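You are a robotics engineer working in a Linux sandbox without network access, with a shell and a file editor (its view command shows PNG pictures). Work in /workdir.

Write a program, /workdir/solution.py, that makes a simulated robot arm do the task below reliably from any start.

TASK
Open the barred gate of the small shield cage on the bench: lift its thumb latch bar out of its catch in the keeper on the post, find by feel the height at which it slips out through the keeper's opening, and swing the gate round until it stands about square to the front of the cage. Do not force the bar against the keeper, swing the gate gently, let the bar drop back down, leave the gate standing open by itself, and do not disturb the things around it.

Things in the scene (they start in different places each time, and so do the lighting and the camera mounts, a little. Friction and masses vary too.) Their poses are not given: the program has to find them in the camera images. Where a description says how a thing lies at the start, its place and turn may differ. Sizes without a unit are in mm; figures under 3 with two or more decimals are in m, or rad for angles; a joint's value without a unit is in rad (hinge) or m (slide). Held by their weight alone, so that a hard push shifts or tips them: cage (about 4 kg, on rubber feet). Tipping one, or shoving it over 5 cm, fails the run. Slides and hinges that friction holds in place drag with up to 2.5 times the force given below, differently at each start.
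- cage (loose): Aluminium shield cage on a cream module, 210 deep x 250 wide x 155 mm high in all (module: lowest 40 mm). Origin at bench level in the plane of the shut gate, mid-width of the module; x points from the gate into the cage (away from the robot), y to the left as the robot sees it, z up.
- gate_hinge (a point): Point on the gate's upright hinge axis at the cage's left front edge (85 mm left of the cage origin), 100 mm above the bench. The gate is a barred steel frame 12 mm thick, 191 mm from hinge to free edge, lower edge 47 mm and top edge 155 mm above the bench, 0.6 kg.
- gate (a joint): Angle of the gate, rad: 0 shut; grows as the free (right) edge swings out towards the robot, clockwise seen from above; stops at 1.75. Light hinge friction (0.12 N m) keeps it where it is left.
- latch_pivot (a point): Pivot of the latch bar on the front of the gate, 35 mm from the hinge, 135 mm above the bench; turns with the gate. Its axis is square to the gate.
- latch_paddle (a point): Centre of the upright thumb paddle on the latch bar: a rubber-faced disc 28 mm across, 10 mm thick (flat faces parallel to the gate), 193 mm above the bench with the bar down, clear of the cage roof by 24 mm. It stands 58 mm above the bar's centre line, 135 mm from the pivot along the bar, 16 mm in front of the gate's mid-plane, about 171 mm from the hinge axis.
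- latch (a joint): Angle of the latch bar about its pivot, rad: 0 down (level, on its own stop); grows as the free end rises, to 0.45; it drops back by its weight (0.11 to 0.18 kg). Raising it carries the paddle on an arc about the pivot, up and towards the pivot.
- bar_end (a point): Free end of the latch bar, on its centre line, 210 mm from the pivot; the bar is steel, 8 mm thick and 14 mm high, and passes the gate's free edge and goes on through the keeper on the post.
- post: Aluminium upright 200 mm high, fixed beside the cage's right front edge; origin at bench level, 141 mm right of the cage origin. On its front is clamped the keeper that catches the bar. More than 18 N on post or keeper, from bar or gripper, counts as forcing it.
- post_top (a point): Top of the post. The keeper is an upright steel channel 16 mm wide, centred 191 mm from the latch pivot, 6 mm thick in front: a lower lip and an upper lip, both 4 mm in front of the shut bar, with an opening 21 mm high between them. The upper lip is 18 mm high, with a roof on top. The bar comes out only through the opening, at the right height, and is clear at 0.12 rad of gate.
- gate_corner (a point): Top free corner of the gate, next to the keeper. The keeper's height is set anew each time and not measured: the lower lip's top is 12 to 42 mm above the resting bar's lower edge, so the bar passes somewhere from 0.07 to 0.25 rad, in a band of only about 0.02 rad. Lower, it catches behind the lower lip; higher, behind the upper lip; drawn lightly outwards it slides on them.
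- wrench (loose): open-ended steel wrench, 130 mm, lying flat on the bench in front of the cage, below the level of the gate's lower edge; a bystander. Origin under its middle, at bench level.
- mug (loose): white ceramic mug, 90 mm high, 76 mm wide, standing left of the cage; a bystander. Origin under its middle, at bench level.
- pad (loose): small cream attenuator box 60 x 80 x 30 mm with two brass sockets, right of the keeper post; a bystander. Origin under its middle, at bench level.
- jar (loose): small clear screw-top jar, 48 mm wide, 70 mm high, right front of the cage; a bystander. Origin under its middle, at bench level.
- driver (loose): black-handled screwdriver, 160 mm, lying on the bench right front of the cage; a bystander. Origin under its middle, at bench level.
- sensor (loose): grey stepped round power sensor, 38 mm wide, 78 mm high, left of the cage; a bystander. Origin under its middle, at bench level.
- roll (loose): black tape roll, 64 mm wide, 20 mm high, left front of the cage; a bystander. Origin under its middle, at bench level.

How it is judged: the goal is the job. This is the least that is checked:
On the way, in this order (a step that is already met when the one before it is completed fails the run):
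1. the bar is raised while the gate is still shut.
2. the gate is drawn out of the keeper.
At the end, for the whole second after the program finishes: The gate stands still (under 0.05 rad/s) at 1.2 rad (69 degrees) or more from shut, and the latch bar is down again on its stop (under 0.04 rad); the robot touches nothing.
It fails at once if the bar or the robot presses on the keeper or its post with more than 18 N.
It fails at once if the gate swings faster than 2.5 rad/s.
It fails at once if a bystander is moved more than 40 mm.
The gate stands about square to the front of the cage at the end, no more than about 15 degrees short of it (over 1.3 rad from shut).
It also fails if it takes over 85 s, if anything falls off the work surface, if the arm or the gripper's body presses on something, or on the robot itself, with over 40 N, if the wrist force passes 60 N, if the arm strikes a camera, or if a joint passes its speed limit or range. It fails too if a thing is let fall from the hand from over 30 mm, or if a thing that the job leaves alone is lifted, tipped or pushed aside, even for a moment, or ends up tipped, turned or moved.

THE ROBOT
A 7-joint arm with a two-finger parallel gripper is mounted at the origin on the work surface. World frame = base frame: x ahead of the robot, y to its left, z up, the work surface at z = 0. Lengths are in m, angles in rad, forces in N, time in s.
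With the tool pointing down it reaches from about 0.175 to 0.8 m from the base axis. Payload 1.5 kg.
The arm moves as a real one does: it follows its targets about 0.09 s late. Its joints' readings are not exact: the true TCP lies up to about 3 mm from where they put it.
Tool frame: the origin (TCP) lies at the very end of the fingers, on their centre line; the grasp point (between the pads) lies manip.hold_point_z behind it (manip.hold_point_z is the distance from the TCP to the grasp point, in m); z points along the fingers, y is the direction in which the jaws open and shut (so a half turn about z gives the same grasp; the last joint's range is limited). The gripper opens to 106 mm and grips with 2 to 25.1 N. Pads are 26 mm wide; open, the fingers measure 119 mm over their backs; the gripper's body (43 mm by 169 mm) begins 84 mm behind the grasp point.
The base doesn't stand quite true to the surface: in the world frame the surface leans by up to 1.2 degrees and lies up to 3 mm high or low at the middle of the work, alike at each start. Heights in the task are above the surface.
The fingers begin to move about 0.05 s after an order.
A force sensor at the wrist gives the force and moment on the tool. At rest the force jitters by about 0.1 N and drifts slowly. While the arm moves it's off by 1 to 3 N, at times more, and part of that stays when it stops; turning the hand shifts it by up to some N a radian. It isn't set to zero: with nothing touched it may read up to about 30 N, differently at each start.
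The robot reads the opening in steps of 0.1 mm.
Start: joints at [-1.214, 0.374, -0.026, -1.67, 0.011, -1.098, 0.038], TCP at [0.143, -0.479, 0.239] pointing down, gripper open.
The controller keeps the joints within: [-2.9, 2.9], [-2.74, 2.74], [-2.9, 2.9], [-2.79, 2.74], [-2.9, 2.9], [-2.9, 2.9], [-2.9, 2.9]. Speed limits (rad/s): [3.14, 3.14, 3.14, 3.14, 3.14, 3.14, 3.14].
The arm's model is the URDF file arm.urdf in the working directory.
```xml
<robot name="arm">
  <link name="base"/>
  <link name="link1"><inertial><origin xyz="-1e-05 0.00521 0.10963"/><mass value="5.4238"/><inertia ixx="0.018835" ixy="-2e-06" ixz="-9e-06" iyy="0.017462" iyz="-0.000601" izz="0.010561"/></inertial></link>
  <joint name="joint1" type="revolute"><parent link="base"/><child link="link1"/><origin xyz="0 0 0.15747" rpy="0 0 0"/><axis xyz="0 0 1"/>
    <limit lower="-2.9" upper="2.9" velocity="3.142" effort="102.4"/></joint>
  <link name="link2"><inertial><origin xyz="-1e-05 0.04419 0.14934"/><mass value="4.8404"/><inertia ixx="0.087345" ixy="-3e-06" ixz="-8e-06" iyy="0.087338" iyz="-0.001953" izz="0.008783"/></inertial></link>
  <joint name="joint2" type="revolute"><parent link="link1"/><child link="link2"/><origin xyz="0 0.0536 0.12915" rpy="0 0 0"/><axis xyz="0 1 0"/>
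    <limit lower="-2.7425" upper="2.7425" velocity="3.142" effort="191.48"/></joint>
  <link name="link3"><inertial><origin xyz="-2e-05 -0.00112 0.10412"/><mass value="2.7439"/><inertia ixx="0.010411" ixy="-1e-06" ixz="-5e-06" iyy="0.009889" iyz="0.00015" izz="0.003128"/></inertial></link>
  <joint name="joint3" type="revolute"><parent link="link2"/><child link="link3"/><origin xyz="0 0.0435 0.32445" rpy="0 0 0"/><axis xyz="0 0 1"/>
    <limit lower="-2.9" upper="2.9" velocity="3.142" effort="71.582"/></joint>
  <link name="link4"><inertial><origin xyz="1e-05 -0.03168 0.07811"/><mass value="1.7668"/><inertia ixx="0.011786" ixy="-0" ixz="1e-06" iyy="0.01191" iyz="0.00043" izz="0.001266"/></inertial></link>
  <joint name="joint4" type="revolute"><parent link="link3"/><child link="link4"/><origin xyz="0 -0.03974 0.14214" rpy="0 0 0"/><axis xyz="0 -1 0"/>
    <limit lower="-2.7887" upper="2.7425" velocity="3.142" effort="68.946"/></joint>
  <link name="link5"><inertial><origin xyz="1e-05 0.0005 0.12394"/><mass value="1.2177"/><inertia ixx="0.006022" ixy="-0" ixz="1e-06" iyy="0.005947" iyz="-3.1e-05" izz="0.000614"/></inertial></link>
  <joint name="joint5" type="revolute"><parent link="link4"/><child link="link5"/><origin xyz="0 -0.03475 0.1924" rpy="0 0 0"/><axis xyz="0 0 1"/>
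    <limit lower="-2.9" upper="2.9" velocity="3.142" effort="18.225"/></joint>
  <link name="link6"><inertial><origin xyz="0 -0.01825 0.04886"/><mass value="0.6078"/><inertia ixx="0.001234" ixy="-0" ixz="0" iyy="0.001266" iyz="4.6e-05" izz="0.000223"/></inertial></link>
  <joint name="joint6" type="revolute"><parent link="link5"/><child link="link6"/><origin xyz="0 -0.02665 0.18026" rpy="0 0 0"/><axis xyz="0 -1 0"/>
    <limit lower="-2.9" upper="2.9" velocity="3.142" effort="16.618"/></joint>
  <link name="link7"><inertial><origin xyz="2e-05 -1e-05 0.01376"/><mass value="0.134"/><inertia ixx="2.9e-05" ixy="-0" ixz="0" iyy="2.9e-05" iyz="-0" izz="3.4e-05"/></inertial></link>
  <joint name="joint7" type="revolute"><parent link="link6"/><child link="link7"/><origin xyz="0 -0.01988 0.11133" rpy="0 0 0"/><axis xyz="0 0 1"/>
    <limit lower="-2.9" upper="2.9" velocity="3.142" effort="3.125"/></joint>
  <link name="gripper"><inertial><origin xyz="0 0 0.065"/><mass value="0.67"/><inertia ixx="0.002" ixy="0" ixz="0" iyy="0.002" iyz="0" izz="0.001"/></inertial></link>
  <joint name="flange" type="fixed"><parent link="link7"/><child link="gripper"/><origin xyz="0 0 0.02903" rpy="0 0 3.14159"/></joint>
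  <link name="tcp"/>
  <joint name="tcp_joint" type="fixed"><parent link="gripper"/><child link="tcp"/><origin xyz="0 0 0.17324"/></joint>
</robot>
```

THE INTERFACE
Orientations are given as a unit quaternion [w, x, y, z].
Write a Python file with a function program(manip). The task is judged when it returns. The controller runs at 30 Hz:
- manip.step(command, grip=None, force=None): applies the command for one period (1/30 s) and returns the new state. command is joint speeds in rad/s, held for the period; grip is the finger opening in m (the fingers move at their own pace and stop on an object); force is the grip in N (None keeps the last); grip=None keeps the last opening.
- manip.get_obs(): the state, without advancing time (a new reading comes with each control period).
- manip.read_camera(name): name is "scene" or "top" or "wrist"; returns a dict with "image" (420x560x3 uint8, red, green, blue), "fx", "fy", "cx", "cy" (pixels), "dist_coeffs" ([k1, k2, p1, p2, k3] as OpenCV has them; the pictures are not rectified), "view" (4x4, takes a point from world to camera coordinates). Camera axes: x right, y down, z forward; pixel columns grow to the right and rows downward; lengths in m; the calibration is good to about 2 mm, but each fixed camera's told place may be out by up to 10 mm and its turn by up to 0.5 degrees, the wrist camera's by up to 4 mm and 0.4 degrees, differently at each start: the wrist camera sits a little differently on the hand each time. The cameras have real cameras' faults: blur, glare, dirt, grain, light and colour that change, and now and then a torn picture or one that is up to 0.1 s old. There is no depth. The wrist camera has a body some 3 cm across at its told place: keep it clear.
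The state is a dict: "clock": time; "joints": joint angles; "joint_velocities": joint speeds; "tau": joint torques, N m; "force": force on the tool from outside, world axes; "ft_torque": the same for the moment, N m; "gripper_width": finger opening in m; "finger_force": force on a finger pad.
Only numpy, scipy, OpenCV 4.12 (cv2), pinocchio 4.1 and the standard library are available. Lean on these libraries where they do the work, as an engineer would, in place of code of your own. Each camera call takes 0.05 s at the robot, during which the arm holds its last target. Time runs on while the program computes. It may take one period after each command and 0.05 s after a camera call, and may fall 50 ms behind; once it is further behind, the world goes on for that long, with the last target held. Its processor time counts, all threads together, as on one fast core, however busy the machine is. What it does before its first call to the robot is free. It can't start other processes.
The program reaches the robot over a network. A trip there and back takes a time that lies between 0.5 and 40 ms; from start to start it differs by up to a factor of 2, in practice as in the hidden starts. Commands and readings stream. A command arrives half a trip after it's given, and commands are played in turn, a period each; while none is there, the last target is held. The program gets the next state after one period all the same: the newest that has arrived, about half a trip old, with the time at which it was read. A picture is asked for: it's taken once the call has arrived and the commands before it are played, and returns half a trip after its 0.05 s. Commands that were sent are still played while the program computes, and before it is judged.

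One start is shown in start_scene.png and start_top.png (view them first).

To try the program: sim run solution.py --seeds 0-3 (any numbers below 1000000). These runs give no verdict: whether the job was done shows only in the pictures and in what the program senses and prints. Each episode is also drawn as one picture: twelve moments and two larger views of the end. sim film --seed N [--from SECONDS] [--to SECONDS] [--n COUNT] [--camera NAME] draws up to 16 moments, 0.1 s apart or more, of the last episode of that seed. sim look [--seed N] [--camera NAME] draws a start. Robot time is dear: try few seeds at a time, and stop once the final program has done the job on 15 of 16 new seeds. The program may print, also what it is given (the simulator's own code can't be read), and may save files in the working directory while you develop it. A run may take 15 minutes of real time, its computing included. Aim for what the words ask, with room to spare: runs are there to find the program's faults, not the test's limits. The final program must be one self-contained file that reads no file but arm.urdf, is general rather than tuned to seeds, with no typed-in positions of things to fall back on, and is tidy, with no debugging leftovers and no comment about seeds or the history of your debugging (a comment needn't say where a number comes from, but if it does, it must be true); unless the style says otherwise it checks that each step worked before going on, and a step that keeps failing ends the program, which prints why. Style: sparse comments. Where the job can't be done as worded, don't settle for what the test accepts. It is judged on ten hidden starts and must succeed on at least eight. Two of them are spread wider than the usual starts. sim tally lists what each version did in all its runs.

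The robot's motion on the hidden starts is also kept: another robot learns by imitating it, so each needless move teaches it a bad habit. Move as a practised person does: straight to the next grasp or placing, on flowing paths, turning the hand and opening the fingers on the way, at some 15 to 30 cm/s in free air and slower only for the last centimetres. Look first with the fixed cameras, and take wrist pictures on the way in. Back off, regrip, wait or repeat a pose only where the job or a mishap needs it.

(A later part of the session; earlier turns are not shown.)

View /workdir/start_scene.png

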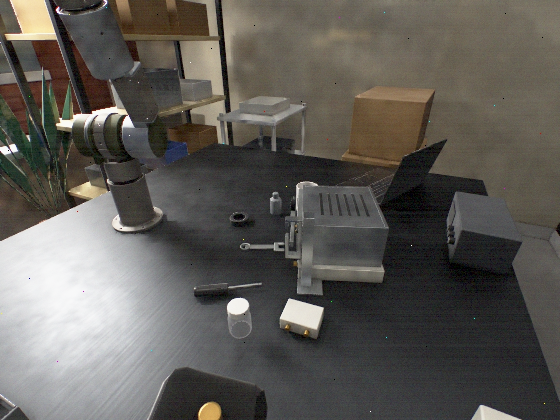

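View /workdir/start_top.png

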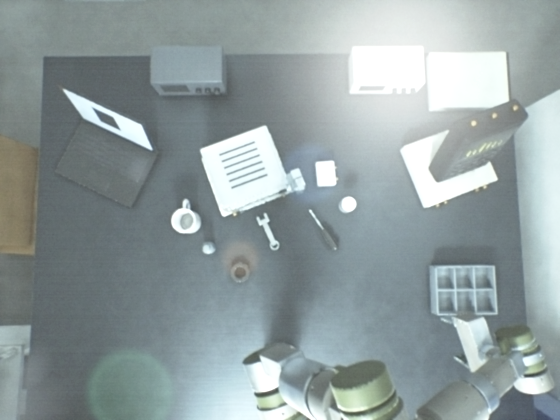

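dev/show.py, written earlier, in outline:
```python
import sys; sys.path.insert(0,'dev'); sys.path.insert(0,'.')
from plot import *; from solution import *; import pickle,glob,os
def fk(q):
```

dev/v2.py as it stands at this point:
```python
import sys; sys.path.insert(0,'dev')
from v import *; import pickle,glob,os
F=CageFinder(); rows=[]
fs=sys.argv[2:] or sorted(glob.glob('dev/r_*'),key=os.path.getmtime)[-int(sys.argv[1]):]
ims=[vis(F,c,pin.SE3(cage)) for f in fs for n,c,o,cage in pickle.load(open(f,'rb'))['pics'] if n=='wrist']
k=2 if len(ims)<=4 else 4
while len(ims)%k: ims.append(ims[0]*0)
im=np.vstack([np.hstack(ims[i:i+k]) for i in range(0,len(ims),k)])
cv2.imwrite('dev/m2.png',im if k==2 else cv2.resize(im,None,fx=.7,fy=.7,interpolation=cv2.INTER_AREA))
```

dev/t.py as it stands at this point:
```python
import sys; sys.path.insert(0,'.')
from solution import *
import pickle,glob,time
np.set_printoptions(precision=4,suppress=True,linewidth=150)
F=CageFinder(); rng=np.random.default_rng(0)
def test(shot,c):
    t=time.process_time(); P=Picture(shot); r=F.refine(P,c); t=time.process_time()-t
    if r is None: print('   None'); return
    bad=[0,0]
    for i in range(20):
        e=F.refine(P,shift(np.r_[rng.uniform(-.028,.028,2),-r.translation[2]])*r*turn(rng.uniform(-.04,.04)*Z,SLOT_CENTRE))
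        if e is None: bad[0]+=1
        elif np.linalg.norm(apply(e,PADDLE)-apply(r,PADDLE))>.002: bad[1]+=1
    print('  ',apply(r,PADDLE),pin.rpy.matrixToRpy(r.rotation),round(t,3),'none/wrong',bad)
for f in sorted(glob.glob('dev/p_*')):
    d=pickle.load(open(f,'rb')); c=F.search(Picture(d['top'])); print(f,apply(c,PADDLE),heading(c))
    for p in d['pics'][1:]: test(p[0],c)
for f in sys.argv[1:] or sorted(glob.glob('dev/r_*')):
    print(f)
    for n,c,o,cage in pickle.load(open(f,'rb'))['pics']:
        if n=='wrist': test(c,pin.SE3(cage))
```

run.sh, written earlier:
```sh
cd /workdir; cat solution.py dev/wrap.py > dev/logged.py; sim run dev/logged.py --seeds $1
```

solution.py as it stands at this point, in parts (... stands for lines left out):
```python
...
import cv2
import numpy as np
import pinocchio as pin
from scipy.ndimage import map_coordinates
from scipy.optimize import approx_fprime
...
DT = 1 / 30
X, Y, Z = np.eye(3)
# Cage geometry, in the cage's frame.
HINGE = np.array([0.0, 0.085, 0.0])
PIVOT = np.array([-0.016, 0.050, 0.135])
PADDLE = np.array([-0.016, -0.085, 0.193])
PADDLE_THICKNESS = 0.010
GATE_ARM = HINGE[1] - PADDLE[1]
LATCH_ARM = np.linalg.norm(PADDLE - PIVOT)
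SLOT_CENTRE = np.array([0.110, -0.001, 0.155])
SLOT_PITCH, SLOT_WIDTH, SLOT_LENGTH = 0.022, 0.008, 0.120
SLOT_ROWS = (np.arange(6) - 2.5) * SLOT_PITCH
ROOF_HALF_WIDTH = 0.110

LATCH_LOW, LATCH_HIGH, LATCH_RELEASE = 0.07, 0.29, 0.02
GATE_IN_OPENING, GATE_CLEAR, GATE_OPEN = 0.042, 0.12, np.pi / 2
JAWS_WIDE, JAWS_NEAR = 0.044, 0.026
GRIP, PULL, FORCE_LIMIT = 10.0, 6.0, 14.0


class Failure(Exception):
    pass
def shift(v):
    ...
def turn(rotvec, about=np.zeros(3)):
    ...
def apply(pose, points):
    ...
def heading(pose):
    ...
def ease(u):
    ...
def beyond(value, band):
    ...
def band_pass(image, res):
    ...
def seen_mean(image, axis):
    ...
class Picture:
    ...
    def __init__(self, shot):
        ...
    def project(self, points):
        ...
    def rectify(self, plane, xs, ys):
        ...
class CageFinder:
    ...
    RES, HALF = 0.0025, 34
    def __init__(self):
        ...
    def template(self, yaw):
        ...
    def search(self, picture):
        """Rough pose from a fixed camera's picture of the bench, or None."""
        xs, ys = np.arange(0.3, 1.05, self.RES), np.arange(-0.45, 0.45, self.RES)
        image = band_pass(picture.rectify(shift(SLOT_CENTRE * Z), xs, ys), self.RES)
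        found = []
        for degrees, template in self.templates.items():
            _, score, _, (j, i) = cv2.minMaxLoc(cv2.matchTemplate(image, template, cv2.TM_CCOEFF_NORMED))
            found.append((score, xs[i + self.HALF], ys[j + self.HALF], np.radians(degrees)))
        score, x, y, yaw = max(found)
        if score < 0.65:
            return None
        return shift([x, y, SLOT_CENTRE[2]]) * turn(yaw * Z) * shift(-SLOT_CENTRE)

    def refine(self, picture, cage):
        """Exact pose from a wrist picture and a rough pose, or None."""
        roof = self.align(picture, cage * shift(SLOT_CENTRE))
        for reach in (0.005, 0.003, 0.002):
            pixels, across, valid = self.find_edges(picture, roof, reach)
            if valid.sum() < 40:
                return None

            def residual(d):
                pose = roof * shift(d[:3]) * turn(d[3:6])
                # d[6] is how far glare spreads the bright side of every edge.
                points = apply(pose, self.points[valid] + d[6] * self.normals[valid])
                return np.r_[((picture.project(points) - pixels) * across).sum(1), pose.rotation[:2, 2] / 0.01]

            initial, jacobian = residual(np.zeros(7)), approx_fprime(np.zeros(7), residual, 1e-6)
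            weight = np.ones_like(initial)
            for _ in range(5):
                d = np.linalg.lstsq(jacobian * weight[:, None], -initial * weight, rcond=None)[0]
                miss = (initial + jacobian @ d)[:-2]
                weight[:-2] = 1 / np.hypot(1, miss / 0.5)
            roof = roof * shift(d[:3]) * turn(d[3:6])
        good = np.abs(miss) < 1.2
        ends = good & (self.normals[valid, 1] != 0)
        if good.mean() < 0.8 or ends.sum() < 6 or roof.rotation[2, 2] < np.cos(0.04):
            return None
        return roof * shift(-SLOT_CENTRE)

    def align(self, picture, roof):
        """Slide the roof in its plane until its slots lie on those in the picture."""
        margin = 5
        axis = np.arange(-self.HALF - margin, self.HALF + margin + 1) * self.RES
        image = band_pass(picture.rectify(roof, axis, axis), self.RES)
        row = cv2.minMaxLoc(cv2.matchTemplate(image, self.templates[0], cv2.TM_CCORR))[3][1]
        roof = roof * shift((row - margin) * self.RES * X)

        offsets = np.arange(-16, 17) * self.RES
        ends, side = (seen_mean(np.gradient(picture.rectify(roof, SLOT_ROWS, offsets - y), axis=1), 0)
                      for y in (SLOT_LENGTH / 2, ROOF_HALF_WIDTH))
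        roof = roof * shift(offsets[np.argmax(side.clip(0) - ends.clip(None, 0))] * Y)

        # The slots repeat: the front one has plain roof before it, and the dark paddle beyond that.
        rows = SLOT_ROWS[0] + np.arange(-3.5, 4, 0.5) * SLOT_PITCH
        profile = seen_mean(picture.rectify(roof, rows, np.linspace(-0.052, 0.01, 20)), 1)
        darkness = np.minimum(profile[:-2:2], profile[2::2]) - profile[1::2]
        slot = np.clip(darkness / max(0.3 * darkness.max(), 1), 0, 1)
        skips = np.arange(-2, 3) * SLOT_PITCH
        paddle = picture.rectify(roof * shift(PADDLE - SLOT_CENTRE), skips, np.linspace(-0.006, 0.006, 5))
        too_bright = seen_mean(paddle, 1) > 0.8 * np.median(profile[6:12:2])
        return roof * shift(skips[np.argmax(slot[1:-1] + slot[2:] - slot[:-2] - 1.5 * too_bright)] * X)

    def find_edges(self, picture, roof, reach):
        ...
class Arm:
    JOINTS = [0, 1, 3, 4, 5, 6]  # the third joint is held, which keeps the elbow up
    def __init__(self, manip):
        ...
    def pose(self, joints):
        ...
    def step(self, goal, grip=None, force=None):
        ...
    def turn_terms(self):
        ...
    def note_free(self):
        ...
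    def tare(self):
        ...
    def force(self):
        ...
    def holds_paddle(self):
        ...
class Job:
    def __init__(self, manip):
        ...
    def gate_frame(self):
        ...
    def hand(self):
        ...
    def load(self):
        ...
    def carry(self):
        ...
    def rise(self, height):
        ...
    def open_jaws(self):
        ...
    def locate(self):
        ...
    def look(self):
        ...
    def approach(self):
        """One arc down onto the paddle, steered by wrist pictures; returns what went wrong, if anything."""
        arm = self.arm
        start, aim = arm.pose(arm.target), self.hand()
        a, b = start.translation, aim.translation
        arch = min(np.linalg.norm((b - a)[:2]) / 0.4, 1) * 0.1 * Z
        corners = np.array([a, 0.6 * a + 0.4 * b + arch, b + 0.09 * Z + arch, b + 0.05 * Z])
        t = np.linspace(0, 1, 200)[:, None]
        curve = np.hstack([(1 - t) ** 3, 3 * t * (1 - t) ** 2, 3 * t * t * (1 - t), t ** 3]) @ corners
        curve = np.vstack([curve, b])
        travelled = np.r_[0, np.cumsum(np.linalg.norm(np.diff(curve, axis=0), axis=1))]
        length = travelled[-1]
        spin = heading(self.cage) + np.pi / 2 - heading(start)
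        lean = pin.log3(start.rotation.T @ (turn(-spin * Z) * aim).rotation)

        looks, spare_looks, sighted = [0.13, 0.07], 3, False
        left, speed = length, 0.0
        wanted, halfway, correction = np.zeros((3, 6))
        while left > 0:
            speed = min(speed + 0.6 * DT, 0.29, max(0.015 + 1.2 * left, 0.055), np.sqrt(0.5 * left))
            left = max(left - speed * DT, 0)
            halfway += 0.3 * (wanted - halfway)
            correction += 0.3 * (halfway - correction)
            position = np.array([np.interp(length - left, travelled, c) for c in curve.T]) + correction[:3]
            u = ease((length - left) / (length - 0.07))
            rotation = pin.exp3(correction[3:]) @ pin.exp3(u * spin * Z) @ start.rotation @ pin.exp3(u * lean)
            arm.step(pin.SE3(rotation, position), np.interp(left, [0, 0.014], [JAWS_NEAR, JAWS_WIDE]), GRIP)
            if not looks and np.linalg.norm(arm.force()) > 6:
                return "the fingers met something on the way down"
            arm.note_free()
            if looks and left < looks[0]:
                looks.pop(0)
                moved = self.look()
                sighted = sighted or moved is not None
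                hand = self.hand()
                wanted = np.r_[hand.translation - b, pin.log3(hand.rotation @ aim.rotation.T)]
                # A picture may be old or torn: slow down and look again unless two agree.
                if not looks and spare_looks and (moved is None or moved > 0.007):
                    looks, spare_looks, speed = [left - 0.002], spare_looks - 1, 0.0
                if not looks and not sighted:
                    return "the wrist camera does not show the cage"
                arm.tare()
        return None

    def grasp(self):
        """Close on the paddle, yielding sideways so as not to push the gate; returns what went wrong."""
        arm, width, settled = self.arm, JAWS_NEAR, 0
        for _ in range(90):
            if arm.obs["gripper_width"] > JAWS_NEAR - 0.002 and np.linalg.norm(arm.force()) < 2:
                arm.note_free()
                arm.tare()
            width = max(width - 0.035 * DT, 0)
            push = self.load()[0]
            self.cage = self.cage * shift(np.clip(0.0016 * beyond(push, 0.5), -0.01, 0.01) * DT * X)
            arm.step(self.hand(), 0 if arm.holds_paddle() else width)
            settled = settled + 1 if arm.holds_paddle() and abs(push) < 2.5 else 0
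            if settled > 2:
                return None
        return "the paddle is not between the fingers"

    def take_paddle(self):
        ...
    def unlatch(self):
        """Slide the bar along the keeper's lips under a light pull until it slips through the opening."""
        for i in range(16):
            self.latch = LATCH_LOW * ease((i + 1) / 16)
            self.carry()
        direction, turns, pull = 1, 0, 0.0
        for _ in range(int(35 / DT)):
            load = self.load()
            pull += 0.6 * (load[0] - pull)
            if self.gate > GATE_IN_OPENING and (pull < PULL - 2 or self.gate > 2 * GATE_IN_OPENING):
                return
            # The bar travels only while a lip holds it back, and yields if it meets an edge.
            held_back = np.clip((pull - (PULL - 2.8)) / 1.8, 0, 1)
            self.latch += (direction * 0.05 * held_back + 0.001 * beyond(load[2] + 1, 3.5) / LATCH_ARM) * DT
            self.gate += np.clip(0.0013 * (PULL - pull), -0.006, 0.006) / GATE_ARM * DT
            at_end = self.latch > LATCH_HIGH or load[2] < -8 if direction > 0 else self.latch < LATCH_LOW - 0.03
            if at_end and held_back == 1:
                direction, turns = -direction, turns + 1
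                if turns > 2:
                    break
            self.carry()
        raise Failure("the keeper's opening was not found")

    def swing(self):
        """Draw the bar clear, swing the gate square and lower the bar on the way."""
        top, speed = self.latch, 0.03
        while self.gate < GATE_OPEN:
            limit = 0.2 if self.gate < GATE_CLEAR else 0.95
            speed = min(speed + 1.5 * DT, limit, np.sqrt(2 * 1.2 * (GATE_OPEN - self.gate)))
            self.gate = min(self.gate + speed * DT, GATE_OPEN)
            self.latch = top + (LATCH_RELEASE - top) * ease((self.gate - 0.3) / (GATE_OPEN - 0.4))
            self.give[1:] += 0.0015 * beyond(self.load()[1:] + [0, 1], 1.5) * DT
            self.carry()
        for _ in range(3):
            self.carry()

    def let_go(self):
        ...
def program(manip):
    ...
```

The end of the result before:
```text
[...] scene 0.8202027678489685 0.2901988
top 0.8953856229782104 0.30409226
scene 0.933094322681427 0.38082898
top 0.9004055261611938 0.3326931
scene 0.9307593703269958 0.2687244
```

```bash
cd /workdir; sed -i 's/if score < 0.65/if score < 0.6/' solution.py; cat > dev/stat.py <<'E'
import sys; sys.path.insert(0,'dev')
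from show import *
np.set_printoptions(precision=1,suppress=True,linewidth=150)
for f in sorted(glob.glob('dev/r_*'),key=os.path.getmtime)[-int(sys.argv[1]):]:
    D=pickle.load(open(f,'rb')); R=load(f); L=D['log']; ph=R['ph']
    W=[(p[2]['clock'],apply(pin.SE3(p[3]),PADDLE)) for p in D['pics'] if p[0]=='wrist']
    pad=lambda k:apply(pin.SE3([l for l in L if l['ph']==k][-1]['cage']),PADDLE)
    P=[w[1] for w in W]+[pad('approach')]; C=pin.SE3(L[-1]['cage'])
    print(f,'looks',[(1e3*(b-a)).round(1).tolist() for a,b in zip(P,P[1:])],'yield %.1f'%(1e3*(C.rotation.T@(pad('grasp')-pad('approach')))[0]),'give',R['give'][-1]*1e3,'z %.1f'%(P[-1][2]*1e3))
    print('    ',{str(k):(round(float((ph==k).sum()/30),1),round(float(np.linalg.norm(R['F'][ph==k],axis=1).max()),1)) for k in dict.fromkeys(ph) if k!='approach'})
E
bash dev/run.sh 10-11; bash dev/run.sh 18; bash dev/run.sh 33; python3 dev/show.py 4; python3 dev/v2.py 4; python3 dev/stat.py 4
```

View /workdir/dev/m.png

View /workdir/dev/m2.png

```text
seed 10: ran (14.2 s)
  peaks (forces smoothed over 0.04 s; joint_speed as a share of its limit): {'wrist_N': 7.52, 'joint_speed': 0.42}
  printed:
    The bar came out at 0.21 rad; the gate was let go at 1.57 rad.
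    dev/r_5eff8a32.pkl
seed 11: ran (12.25 s, 0.07 s of it while the program computed)
  peaks (forces smoothed over 0.04 s; joint_speed as a share of its limit): {'wrist_N': 7.91, 'joint_speed': 0.41}
  printed:
    The bar came out at 0.08 rad; the gate was let go at 1.57 rad.
    dev/r_123f4f7b.pkl
seed 10 drawn, picture: /workdir/pics/film_9_10.png
seed 11 drawn, picture: /workdir/pics/film_9_11.png
2 run
seed 18: ran (13.59 s, 0.05 s of it while the program computed)
  peaks (forces smoothed over 0.04 s; joint_speed as a share of its limit): {'wrist_N': 8.59, 'joint_speed': 0.41}
  printed:
    The bar came out at 0.13 rad; the gate was let go at 1.57 rad.
    dev/r_283e3196.pkl
seed 18 drawn, picture: /workdir/pics/film_10_18.png
1 run
seed 33: ran (12.32 s)
  peaks (forces smoothed over 0.04 s; joint_speed as a share of its limit): {'wrist_N': 6.14, 'joint_speed': 0.38}
  printed:
    The bar came out at 0.10 rad; the gate was let go at 1.57 rad.
    dev/r_e1992c5e.pkl
seed 33 drawn, picture: /workdir/pics/film_11_33.png
1 run
dev/r_123f4f7b.pkl looks [[0.0, 0.0, 0.0], [12.0, -1.5, 2.9], [0.2, 0.5, -0.0]] yield -4.1 give [ 0.  -2.5  1. ] z 195.9
     {'grasp': (1.2, 8.9), 'unlatch': (2.0, 6.6), 'swing': (2.6, 5.7), 'let_go': (0.9, 5.7)}
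dev/r_5eff8a32.pkl looks [[-1.3, -0.3, 3.8], [-0.1, -2.8, -3.9]] yield 0.3 give [ 0.  -0.9  0.3] z 192.9
     {'grasp': (0.7, 2.4), 'unlatch': (4.9, 7.8), 'swing': (2.6, 6.1), 'let_go': (0.9, 2.4)}
dev/r_283e3196.pkl looks [[-0.7, -10.3, 10.4], [0.1, -2.1, -3.9]] yield -3.2 give [ 0.  -1.4  0.5] z 199.5
     {'grasp': (1.2, 6.0), 'unlatch': (3.2, 8.6), 'swing': (2.6, 5.5), 'let_go': (0.9, 5.4)}
dev/r_e1992c5e.pkl looks [[0.0, 0.0, 0.0], [1.6, -0.2, 3.9]] yield -0.6 give [ 0.   0.5 -0.2] z 196.9
     {'grasp': (0.7, 3.0), 'unlatch': (2.4, 6.4), 'swing': (2.6, 4.7), 'let_go': (0.9, 1.5)}
```

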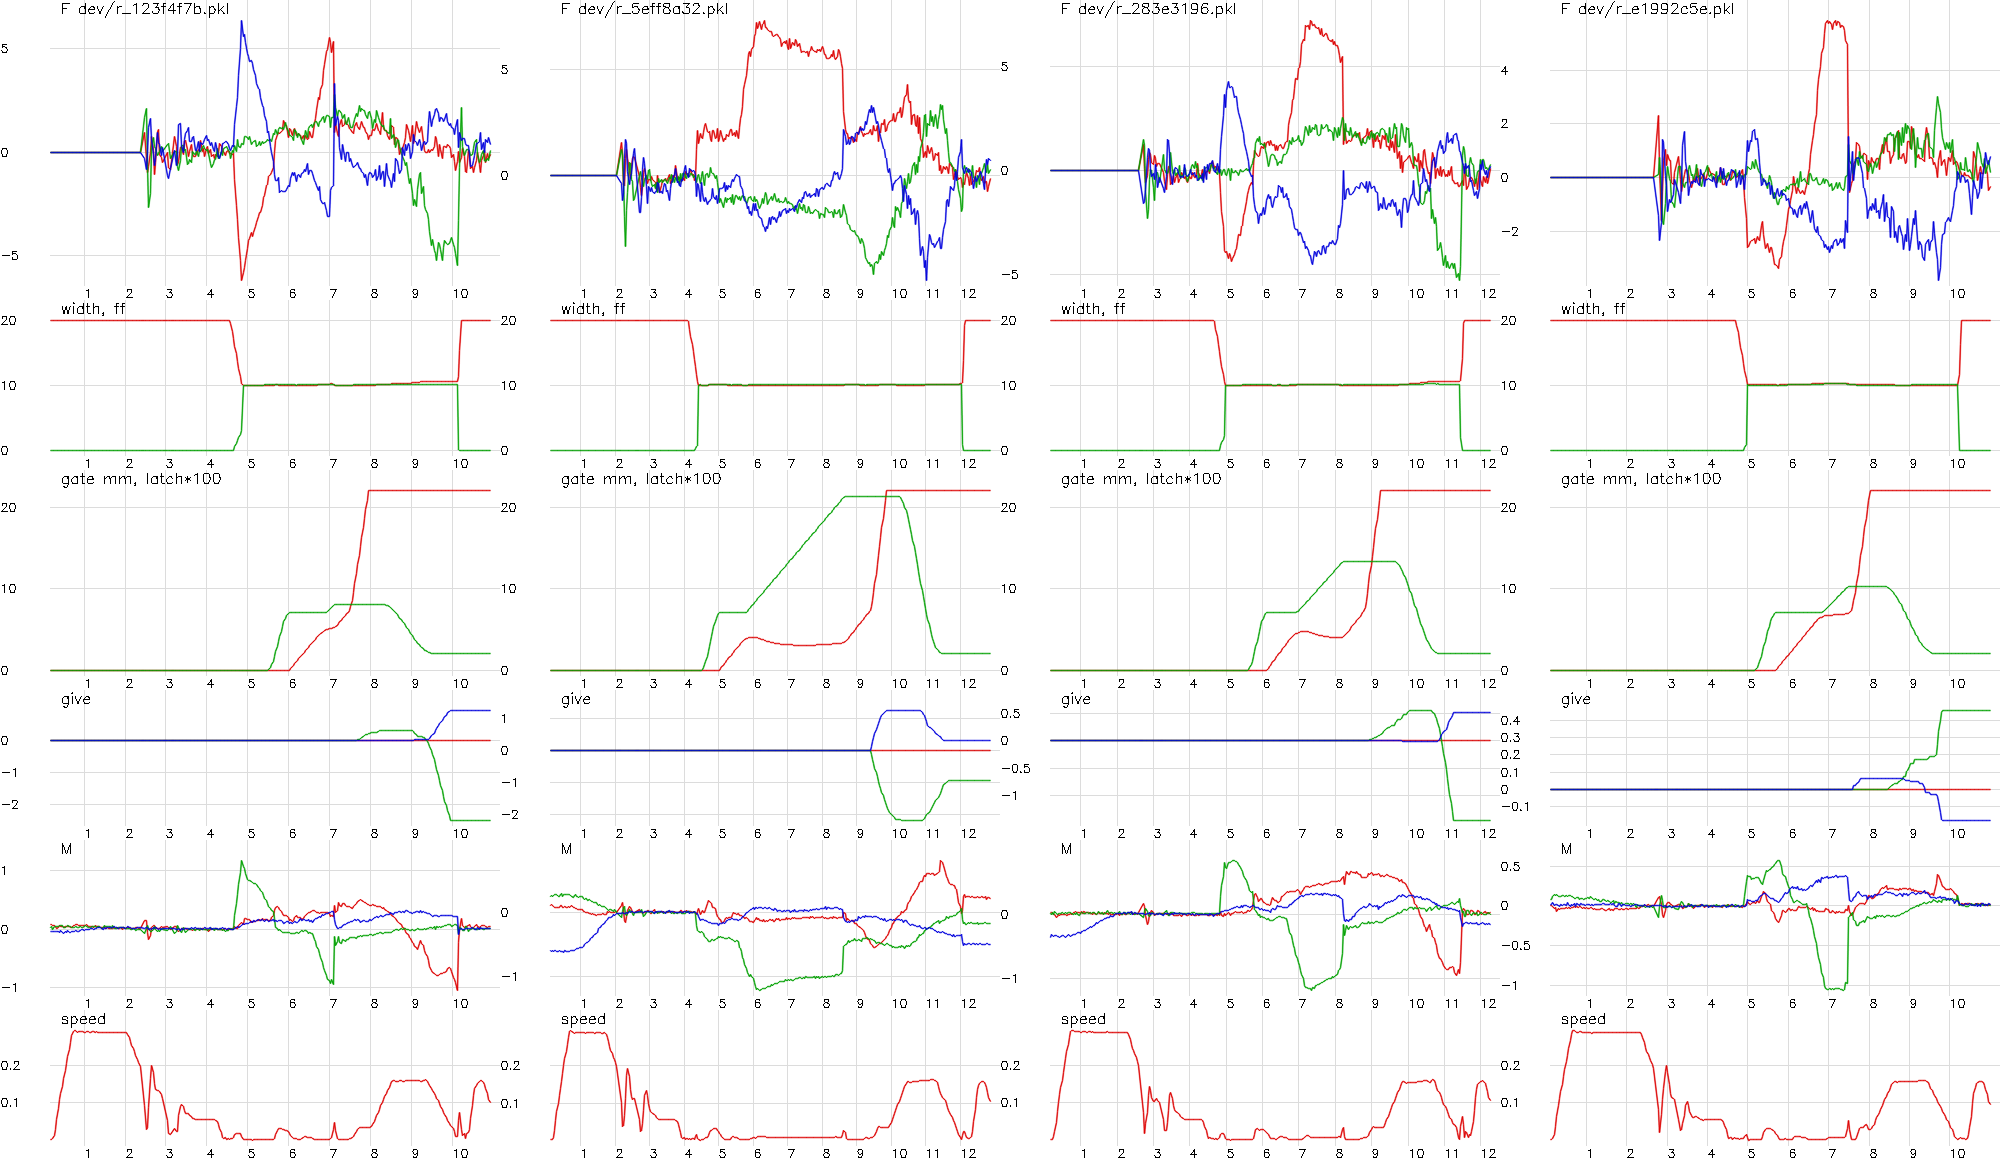

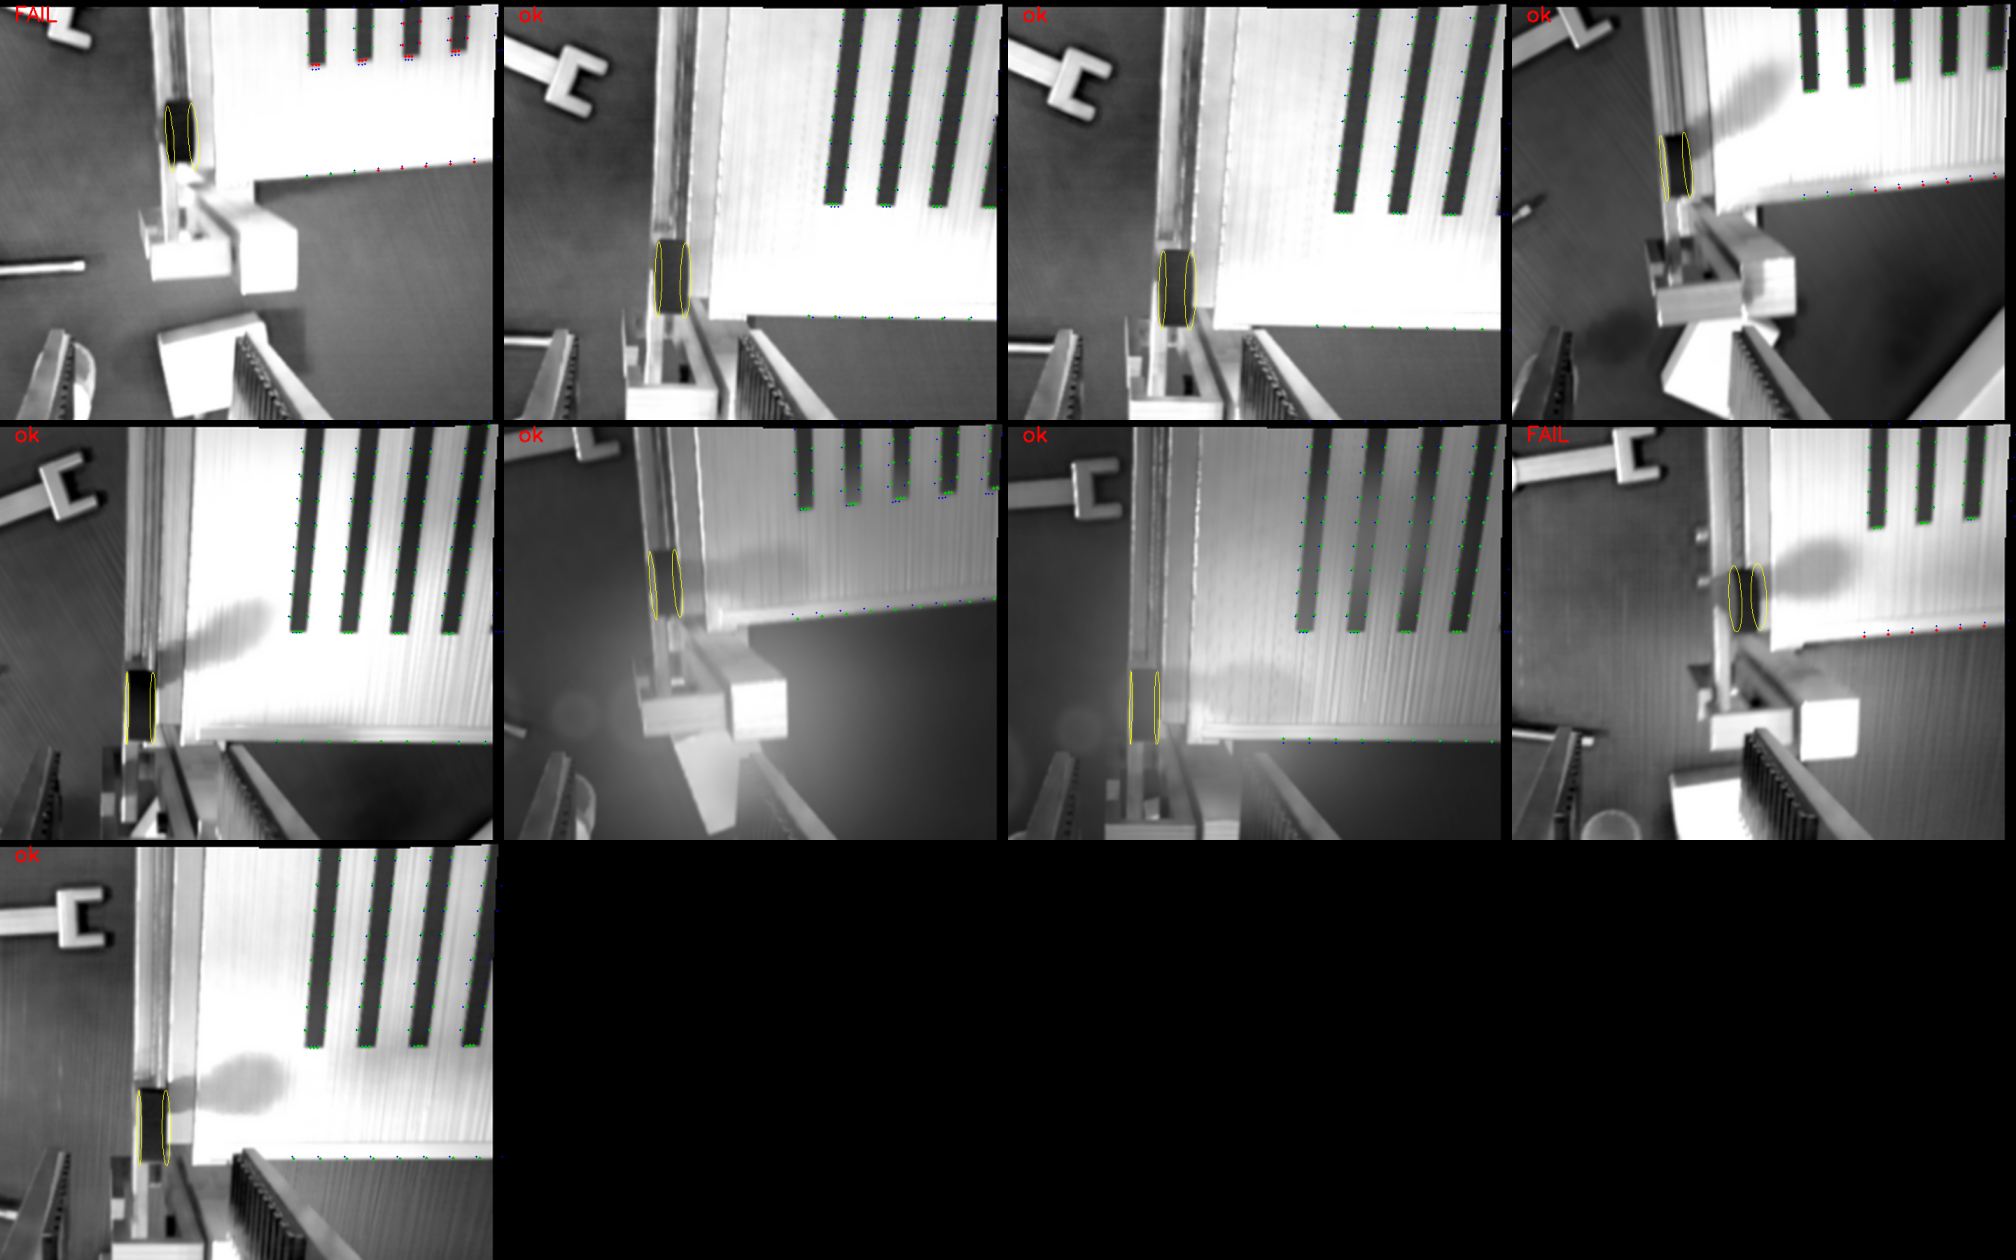

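```bash
cd /workdir; python3 - <<'E'
s=open('solution.py').read()
def r(a,b):
    global s
    assert s.count(a)==1,a
    s=s.replace(a,b)
r("[0.13, 0.07], 3","[0.115, 0.064], 3")
r("valid.sum() < 40","valid.sum() < 30"); r("np.abs(miss) < 1.2","np.abs(miss) < 1.5")
r("> 0.8 * np.median","> 0.95 * np.median")
r("np.linalg.norm(arm.force()) > 6:","np.linalg.norm(arm.force()) > 7:")
r("""            width = max(width - 0.035 * DT, 0)
            push = self.load()[0]
""","""            push = self.load()[0]
            width = max(width - np.interp(abs(push), [0.7, 2.5], [0.032, 0.006]) * DT, 0)
""")
r("0.0016 * beyond(push, 0.5)","0.002 * beyond(push, 0.4)")
r("and abs(push) < 2.5 else","and -1.8 < push < 2.8 else")
r("for _ in range(90)","for _ in range(int(4 / DT))")
r("0.042, 0.12, np.pi / 2","0.065, 0.12, np.pi / 2")
r("direction, turns, pull = 1, 0, 0.0","direction, turns, pull, caught_at = 1, 0, 0.0, np.inf")
r("""            if self.gate > GATE_IN_OPENING and (pull < PULL - 2 or self.gate > 2 * GATE_IN_OPENING):
""","""            if pull > PULL - 0.8:
                caught_at = self.gate
            if self.gate > GATE_IN_OPENING or (self.gate > caught_at + 0.012 and pull < PULL - 2.8):
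""")
r("0.0015 * beyond(self.load()[1:]","0.002 * beyond(self.load()[1:]")
open('solution.py','w').write(s)
E
OMP_NUM_THREADS=1 python3 dev/t.py | grep -v pkl | awk '{print $NF,$(NF-1)}' | sort | uniq -c
cat > dev/kin.py <<'E'
import sys; sys.path.insert(0,'.')
from solution import *
class M:
    hold_point_z=.0115
    def __init__(s): s.q=np.array([-1.214,0.374,-0.026,-1.67,0.011,-1.098,0.038]); s.v=0; s.qs=[]
    def get_obs(s): return dict(joints=s.q.copy(),force=np.zeros(3),gripper_width=.01,finger_force=10)
    def step(s,c,g=None,f=None): s.q=s.q+c*DT; s.v=max(s.v,abs(c).max()); s.qs.append(s.q); return s.get_obs()
    def read_camera(s,n): pass
for x,y,yaw in [(.42,.15,50),(.42,-.28,-55),(.42,-.28,45),(.42,.15,-55),(.75,.15,45),(.74,-.25,-50),(.78,0,0)]:
    m=M(); j=Job(m); j.cage=shift([x,y,0])*turn(np.radians(yaw)*Z)*shift(-PADDLE*[1,1,0]); j.look=lambda:0
    try:
        j.approach(); e=np.linalg.norm(j.arm.pose(m.q).translation-j.hand().translation); j.unlatch(); j.latch=.25; j.swing(); j.rise(.07); print(x,y,yaw,round(e,4),round(m.v,2),np.abs(m.qs).max(0).round(2),np.max(m.qs,0)[3].round(2))
    except Failure as f: print(x,y,yaw,f)
E
python3 dev/kin.py
# fault injection: (a) first descent lands a finger on the paddle, (b) the opening is overshot
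cat solution.py > dev/fault.py; cat >> dev/fault.py <<'E'
_ap,_look,_un=Job.approach,Job.look,Job.unlatch
_n=[0]
def _a(s): _n[0]+=1; return _ap(s)
def _l(s):
    r=_look(s)
    if _n[0]==1: s.cage=s.cage*shift(0.024*X); return 0
    return r
Job.approach,Job.look=_a,_l
def _u(s):
    for i in range(30): s.latch=0.15*ease((i+1)/30); s.carry()
    import inspect
    global ease
    e=ease; ease=lambda u:0.15/LATCH_LOW
    try: _un(s)
    finally: ease=e
Job.unlatch=_u
E
cat dev/wrap.py >> dev/fault.py; sim run dev/fault.py --seeds 0; python3 dev/show.py 1
```

View /workdir/dev/m.png

```text
     22 0] [0,
0.42 0.15 50 0.0 2.4 [1.21 0.37 0.03 2.39 0.32 1.23 2.06] -1.67
0.42 -0.28 -55 0.0 2.4 [1.21 0.49 0.03 1.85 0.2  1.25 1.17] -1.6
0.42 -0.28 45 the path is outside the arm's joint range
0.42 0.15 -55 0.0 2.4 [1.21 0.65 0.03 1.98 0.13 1.3  1.64] -1.27
0.75 0.15 45 0.0 2.4 [1.21 1.01 0.03 1.78 0.24 1.63 2.14] -0.53
0.74 -0.25 -50 0.0 2.4 [1.21 1.36 0.03 1.67 0.16 2.1  1.  ] 0.12
0.78 0 0 0.0 2.4 [1.21 1.07 0.03 1.71 0.22 1.71 1.55] -0.37
seed 0: stopped at 0.00 s: the program stopped with an error, or used up its computing time (0.0 s)
  peaks (forces smoothed over 0.04 s; joint_speed as a share of its limit): {'wrist_N': 0.0, 'joint_speed': 0.0}
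  printed:
    Traceback (most recent call last):
      File "/workdir/dev/fault.py", line 436
        global ease
        ^^^^^^^^^^^
    SyntaxError: name 'ease' is used prior to global declaration
1 run
```

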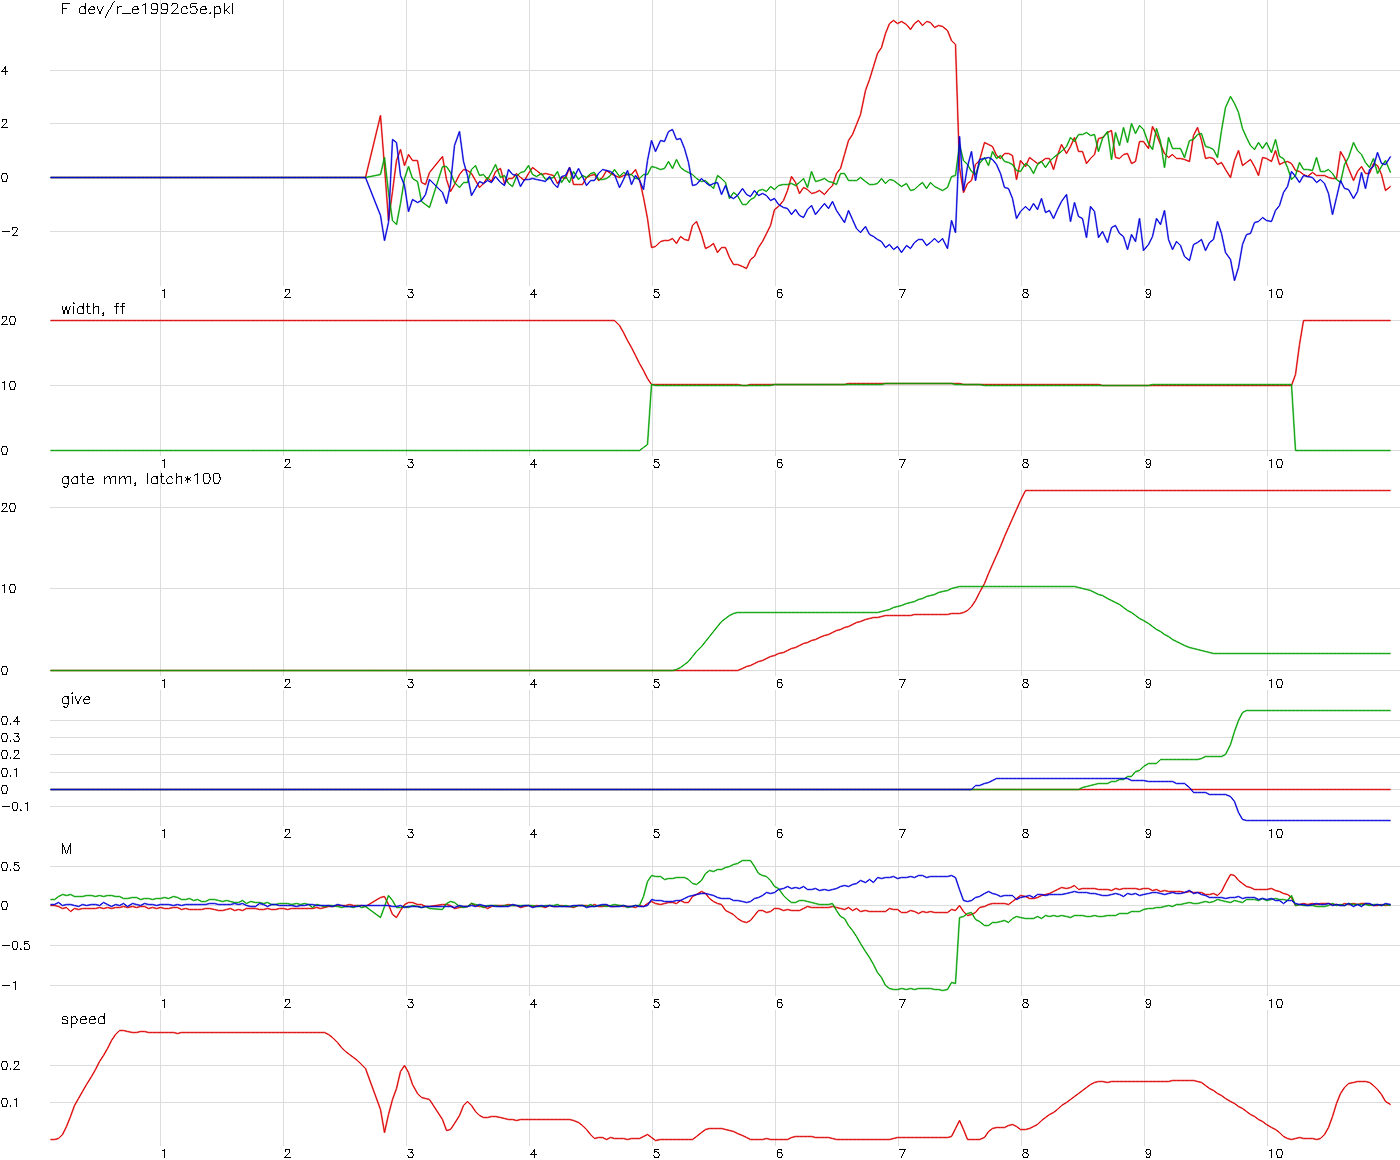

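```bash
cd /workdir; sed -i '/^    global ease$/d; s/^def _u(s):/def _u(s):\n    global ease/' dev/fault.py; python3 -m py_compile dev/fault.py && sim run dev/fault.py --seeds 0; python3 dev/show.py 1
```

View /workdir/dev/m.png

```text
seed 0: ran (19.88 s, 0.05 s of it while the program computed)
  peaks (forces smoothed over 0.04 s; joint_speed as a share of its limit): {'wrist_N': 16.87, 'joint_speed': 0.45}
  printed:
    Backing off: the fingers met something on the way down
    The bar came out at 0.12 rad; the gate was let go at 1.57 rad.
    dev/r_5e88fb24.pkl
seed 0 drawn, picture: /workdir/pics/film_13_0.png
1 run
Traceback (most recent call last):
  File "/workdir/dev/show.py", line 19, in <module>
    cols.append(np.vstack([panel(t,R['F'],'F '+f,w,300),panel(t,np.c_[R['w'].clip(0,20),R['ff']],'width, ff',w,170),panel(t,np.c_[R['gate'].clip(0,.13)*170,R['latch']*100],'gate mm, latch*100',w),panel(t,R['give']*1e3,'give',w,150),panel(t,R['M']-R['M'][R['ph']=='approach'][-1],'M',w,170),panel(t,R['v'],'speed',w,150)]))
                                                                                                                                                                                                                                                       ~~~~~~~~~~~~~~~~~~~~~~~~~~~^^^^
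IndexError: index -1 is out of bounds for axis 0 with size 0
```

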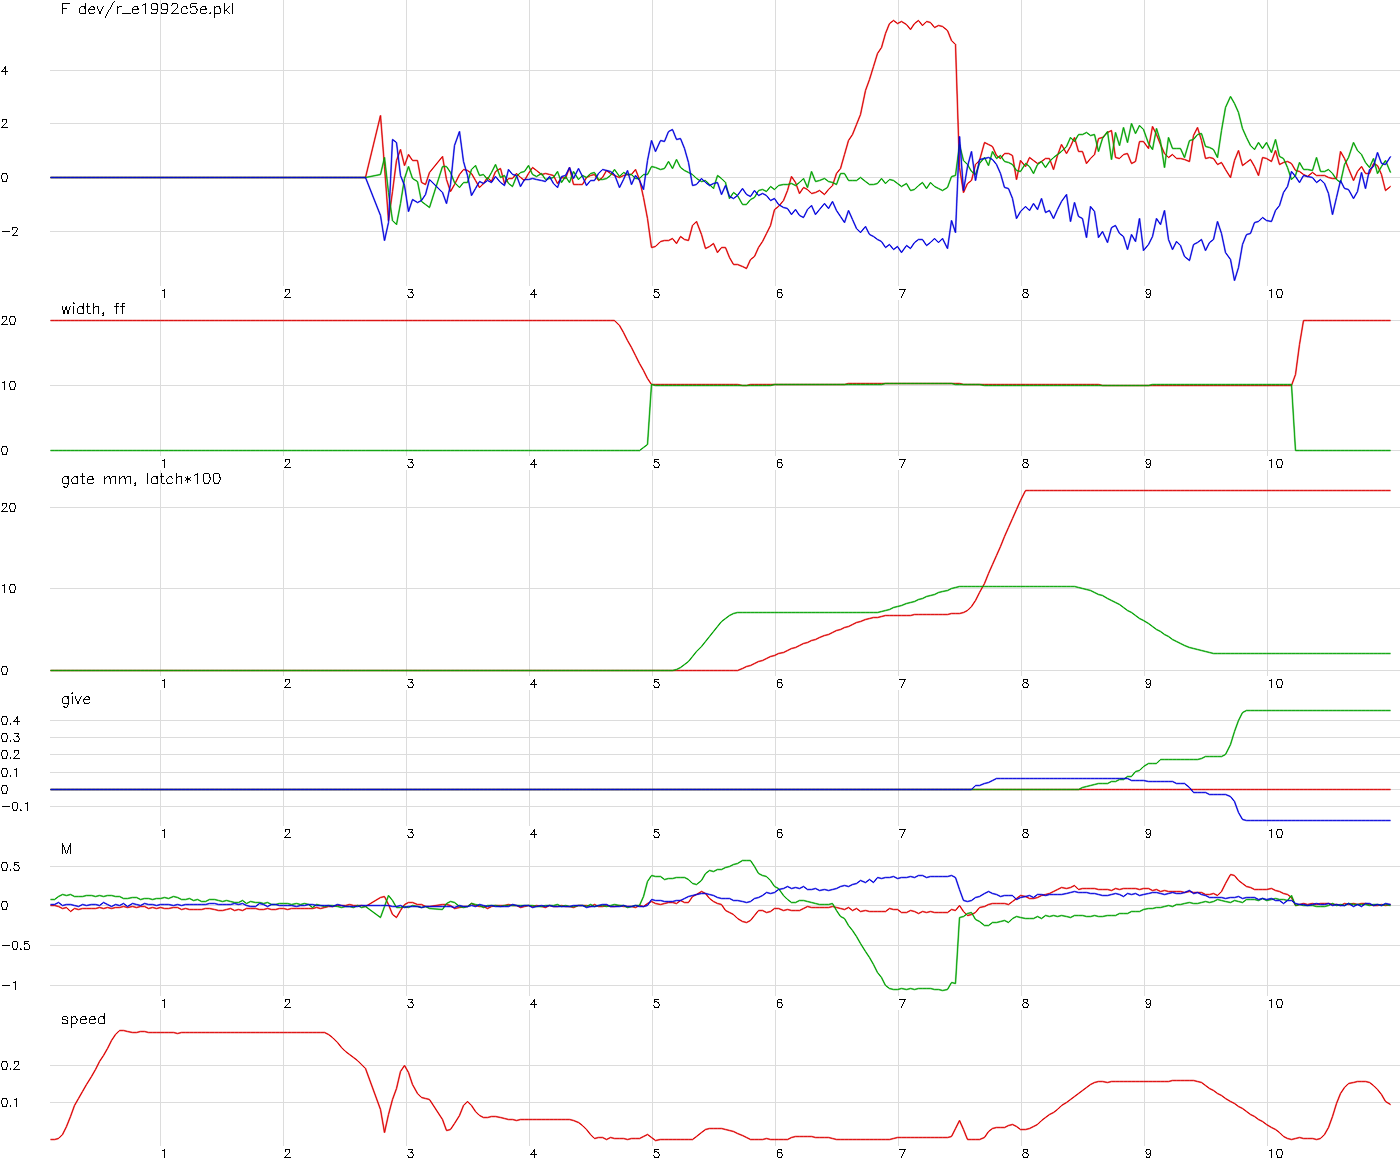

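```bash
cd /workdir; sed -i "s/R\['M'\]\[R\['ph'\]=='approach'\]\[-1\]/R['M'][R['ph']=='grasp'][0]/" dev/show.py; python3 dev/show.py 1
```

View /workdir/dev/m.png

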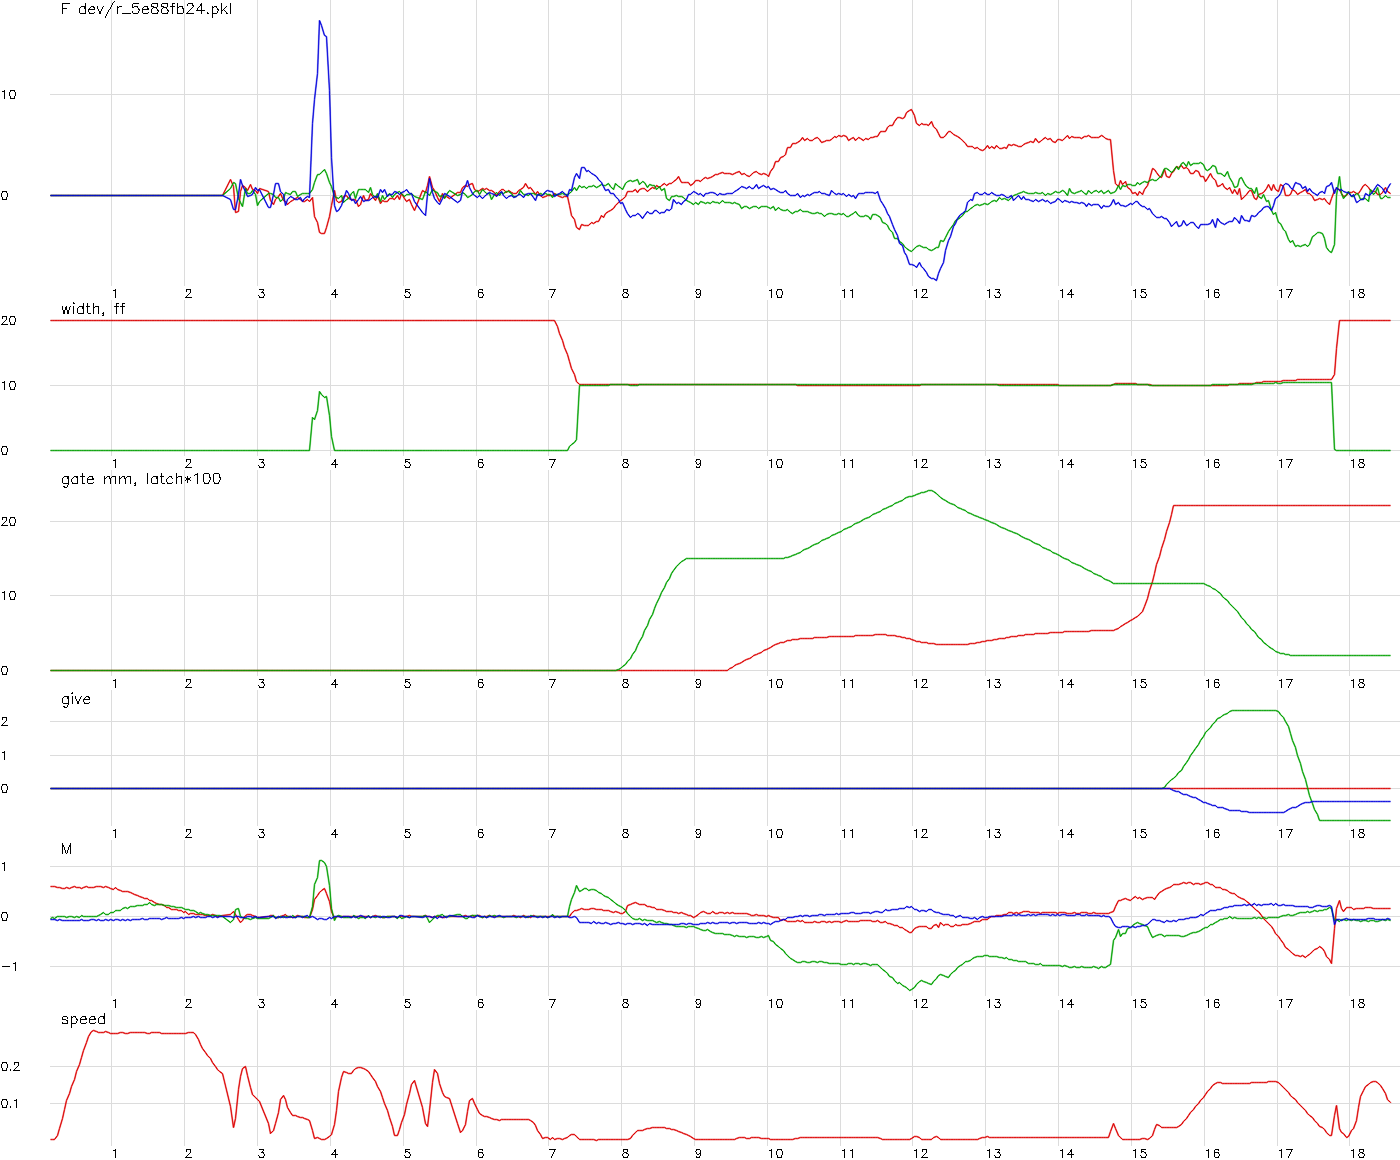

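```bash
cd /workdir; python3 - <<'E'
s=open('solution.py').read()
def r(a,b):
    global s
    assert s.count(a)==1,a
    s=s.replace(a,b)
r("[0.110, -0.001, 0.155]","[0.110, -0.002, 0.155]")
r("""            at_end = self.latch > LATCH_HIGH or load[2] < -8 if direction > 0 else self.latch < LATCH_LOW - 0.03
            if at_end and held_back == 1:
""","""            at_top, at_bottom = self.latch > LATCH_HIGH or load[2] < -7, self.latch < LATCH_LOW - 0.03
            if held_back == 1 and (at_top if direction > 0 else at_bottom):
""")
open('solution.py','w').write(s)
E
sim run solution.py --seeds 100-103
```

```text
seed 100: ran (12.58 s)
  peaks (forces smoothed over 0.04 s; joint_speed as a share of its limit): {'wrist_N': 5.95, 'joint_speed': 0.41}
  printed:
    The bar came out at 0.11 rad; the gate was let go at 1.57 rad.
seed 101: ran (14.75 s)
  peaks (forces smoothed over 0.04 s; joint_speed as a share of its limit): {'wrist_N': 7.02, 'joint_speed': 0.41}
  printed:
    The bar came out at 0.22 rad; the gate was let go at 1.57 rad.
seed 102: ran (14.88 s)
  peaks (forces smoothed over 0.04 s; joint_speed as a share of its limit): {'wrist_N': 7.58, 'joint_speed': 0.39}
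  printed:
    The bar came out at 0.22 rad; the gate was let go at 1.57 rad.
seed 103: ran (12.53 s)
  peaks (forces smoothed over 0.04 s; joint_speed as a share of its limit): {'wrist_N': 6.34, 'joint_speed': 0.56}
  printed:
    The bar came out at 0.11 rad; the gate was let go at 1.57 rad.
seed 100 drawn, picture: /workdir/pics/film_17_100.png
seed 101 drawn, picture: /workdir/pics/film_17_101.png
seed 102 drawn, picture: /workdir/pics/film_17_102.png
seed 103 drawn, picture: /workdir/pics/film_17_103.png
4 run
```

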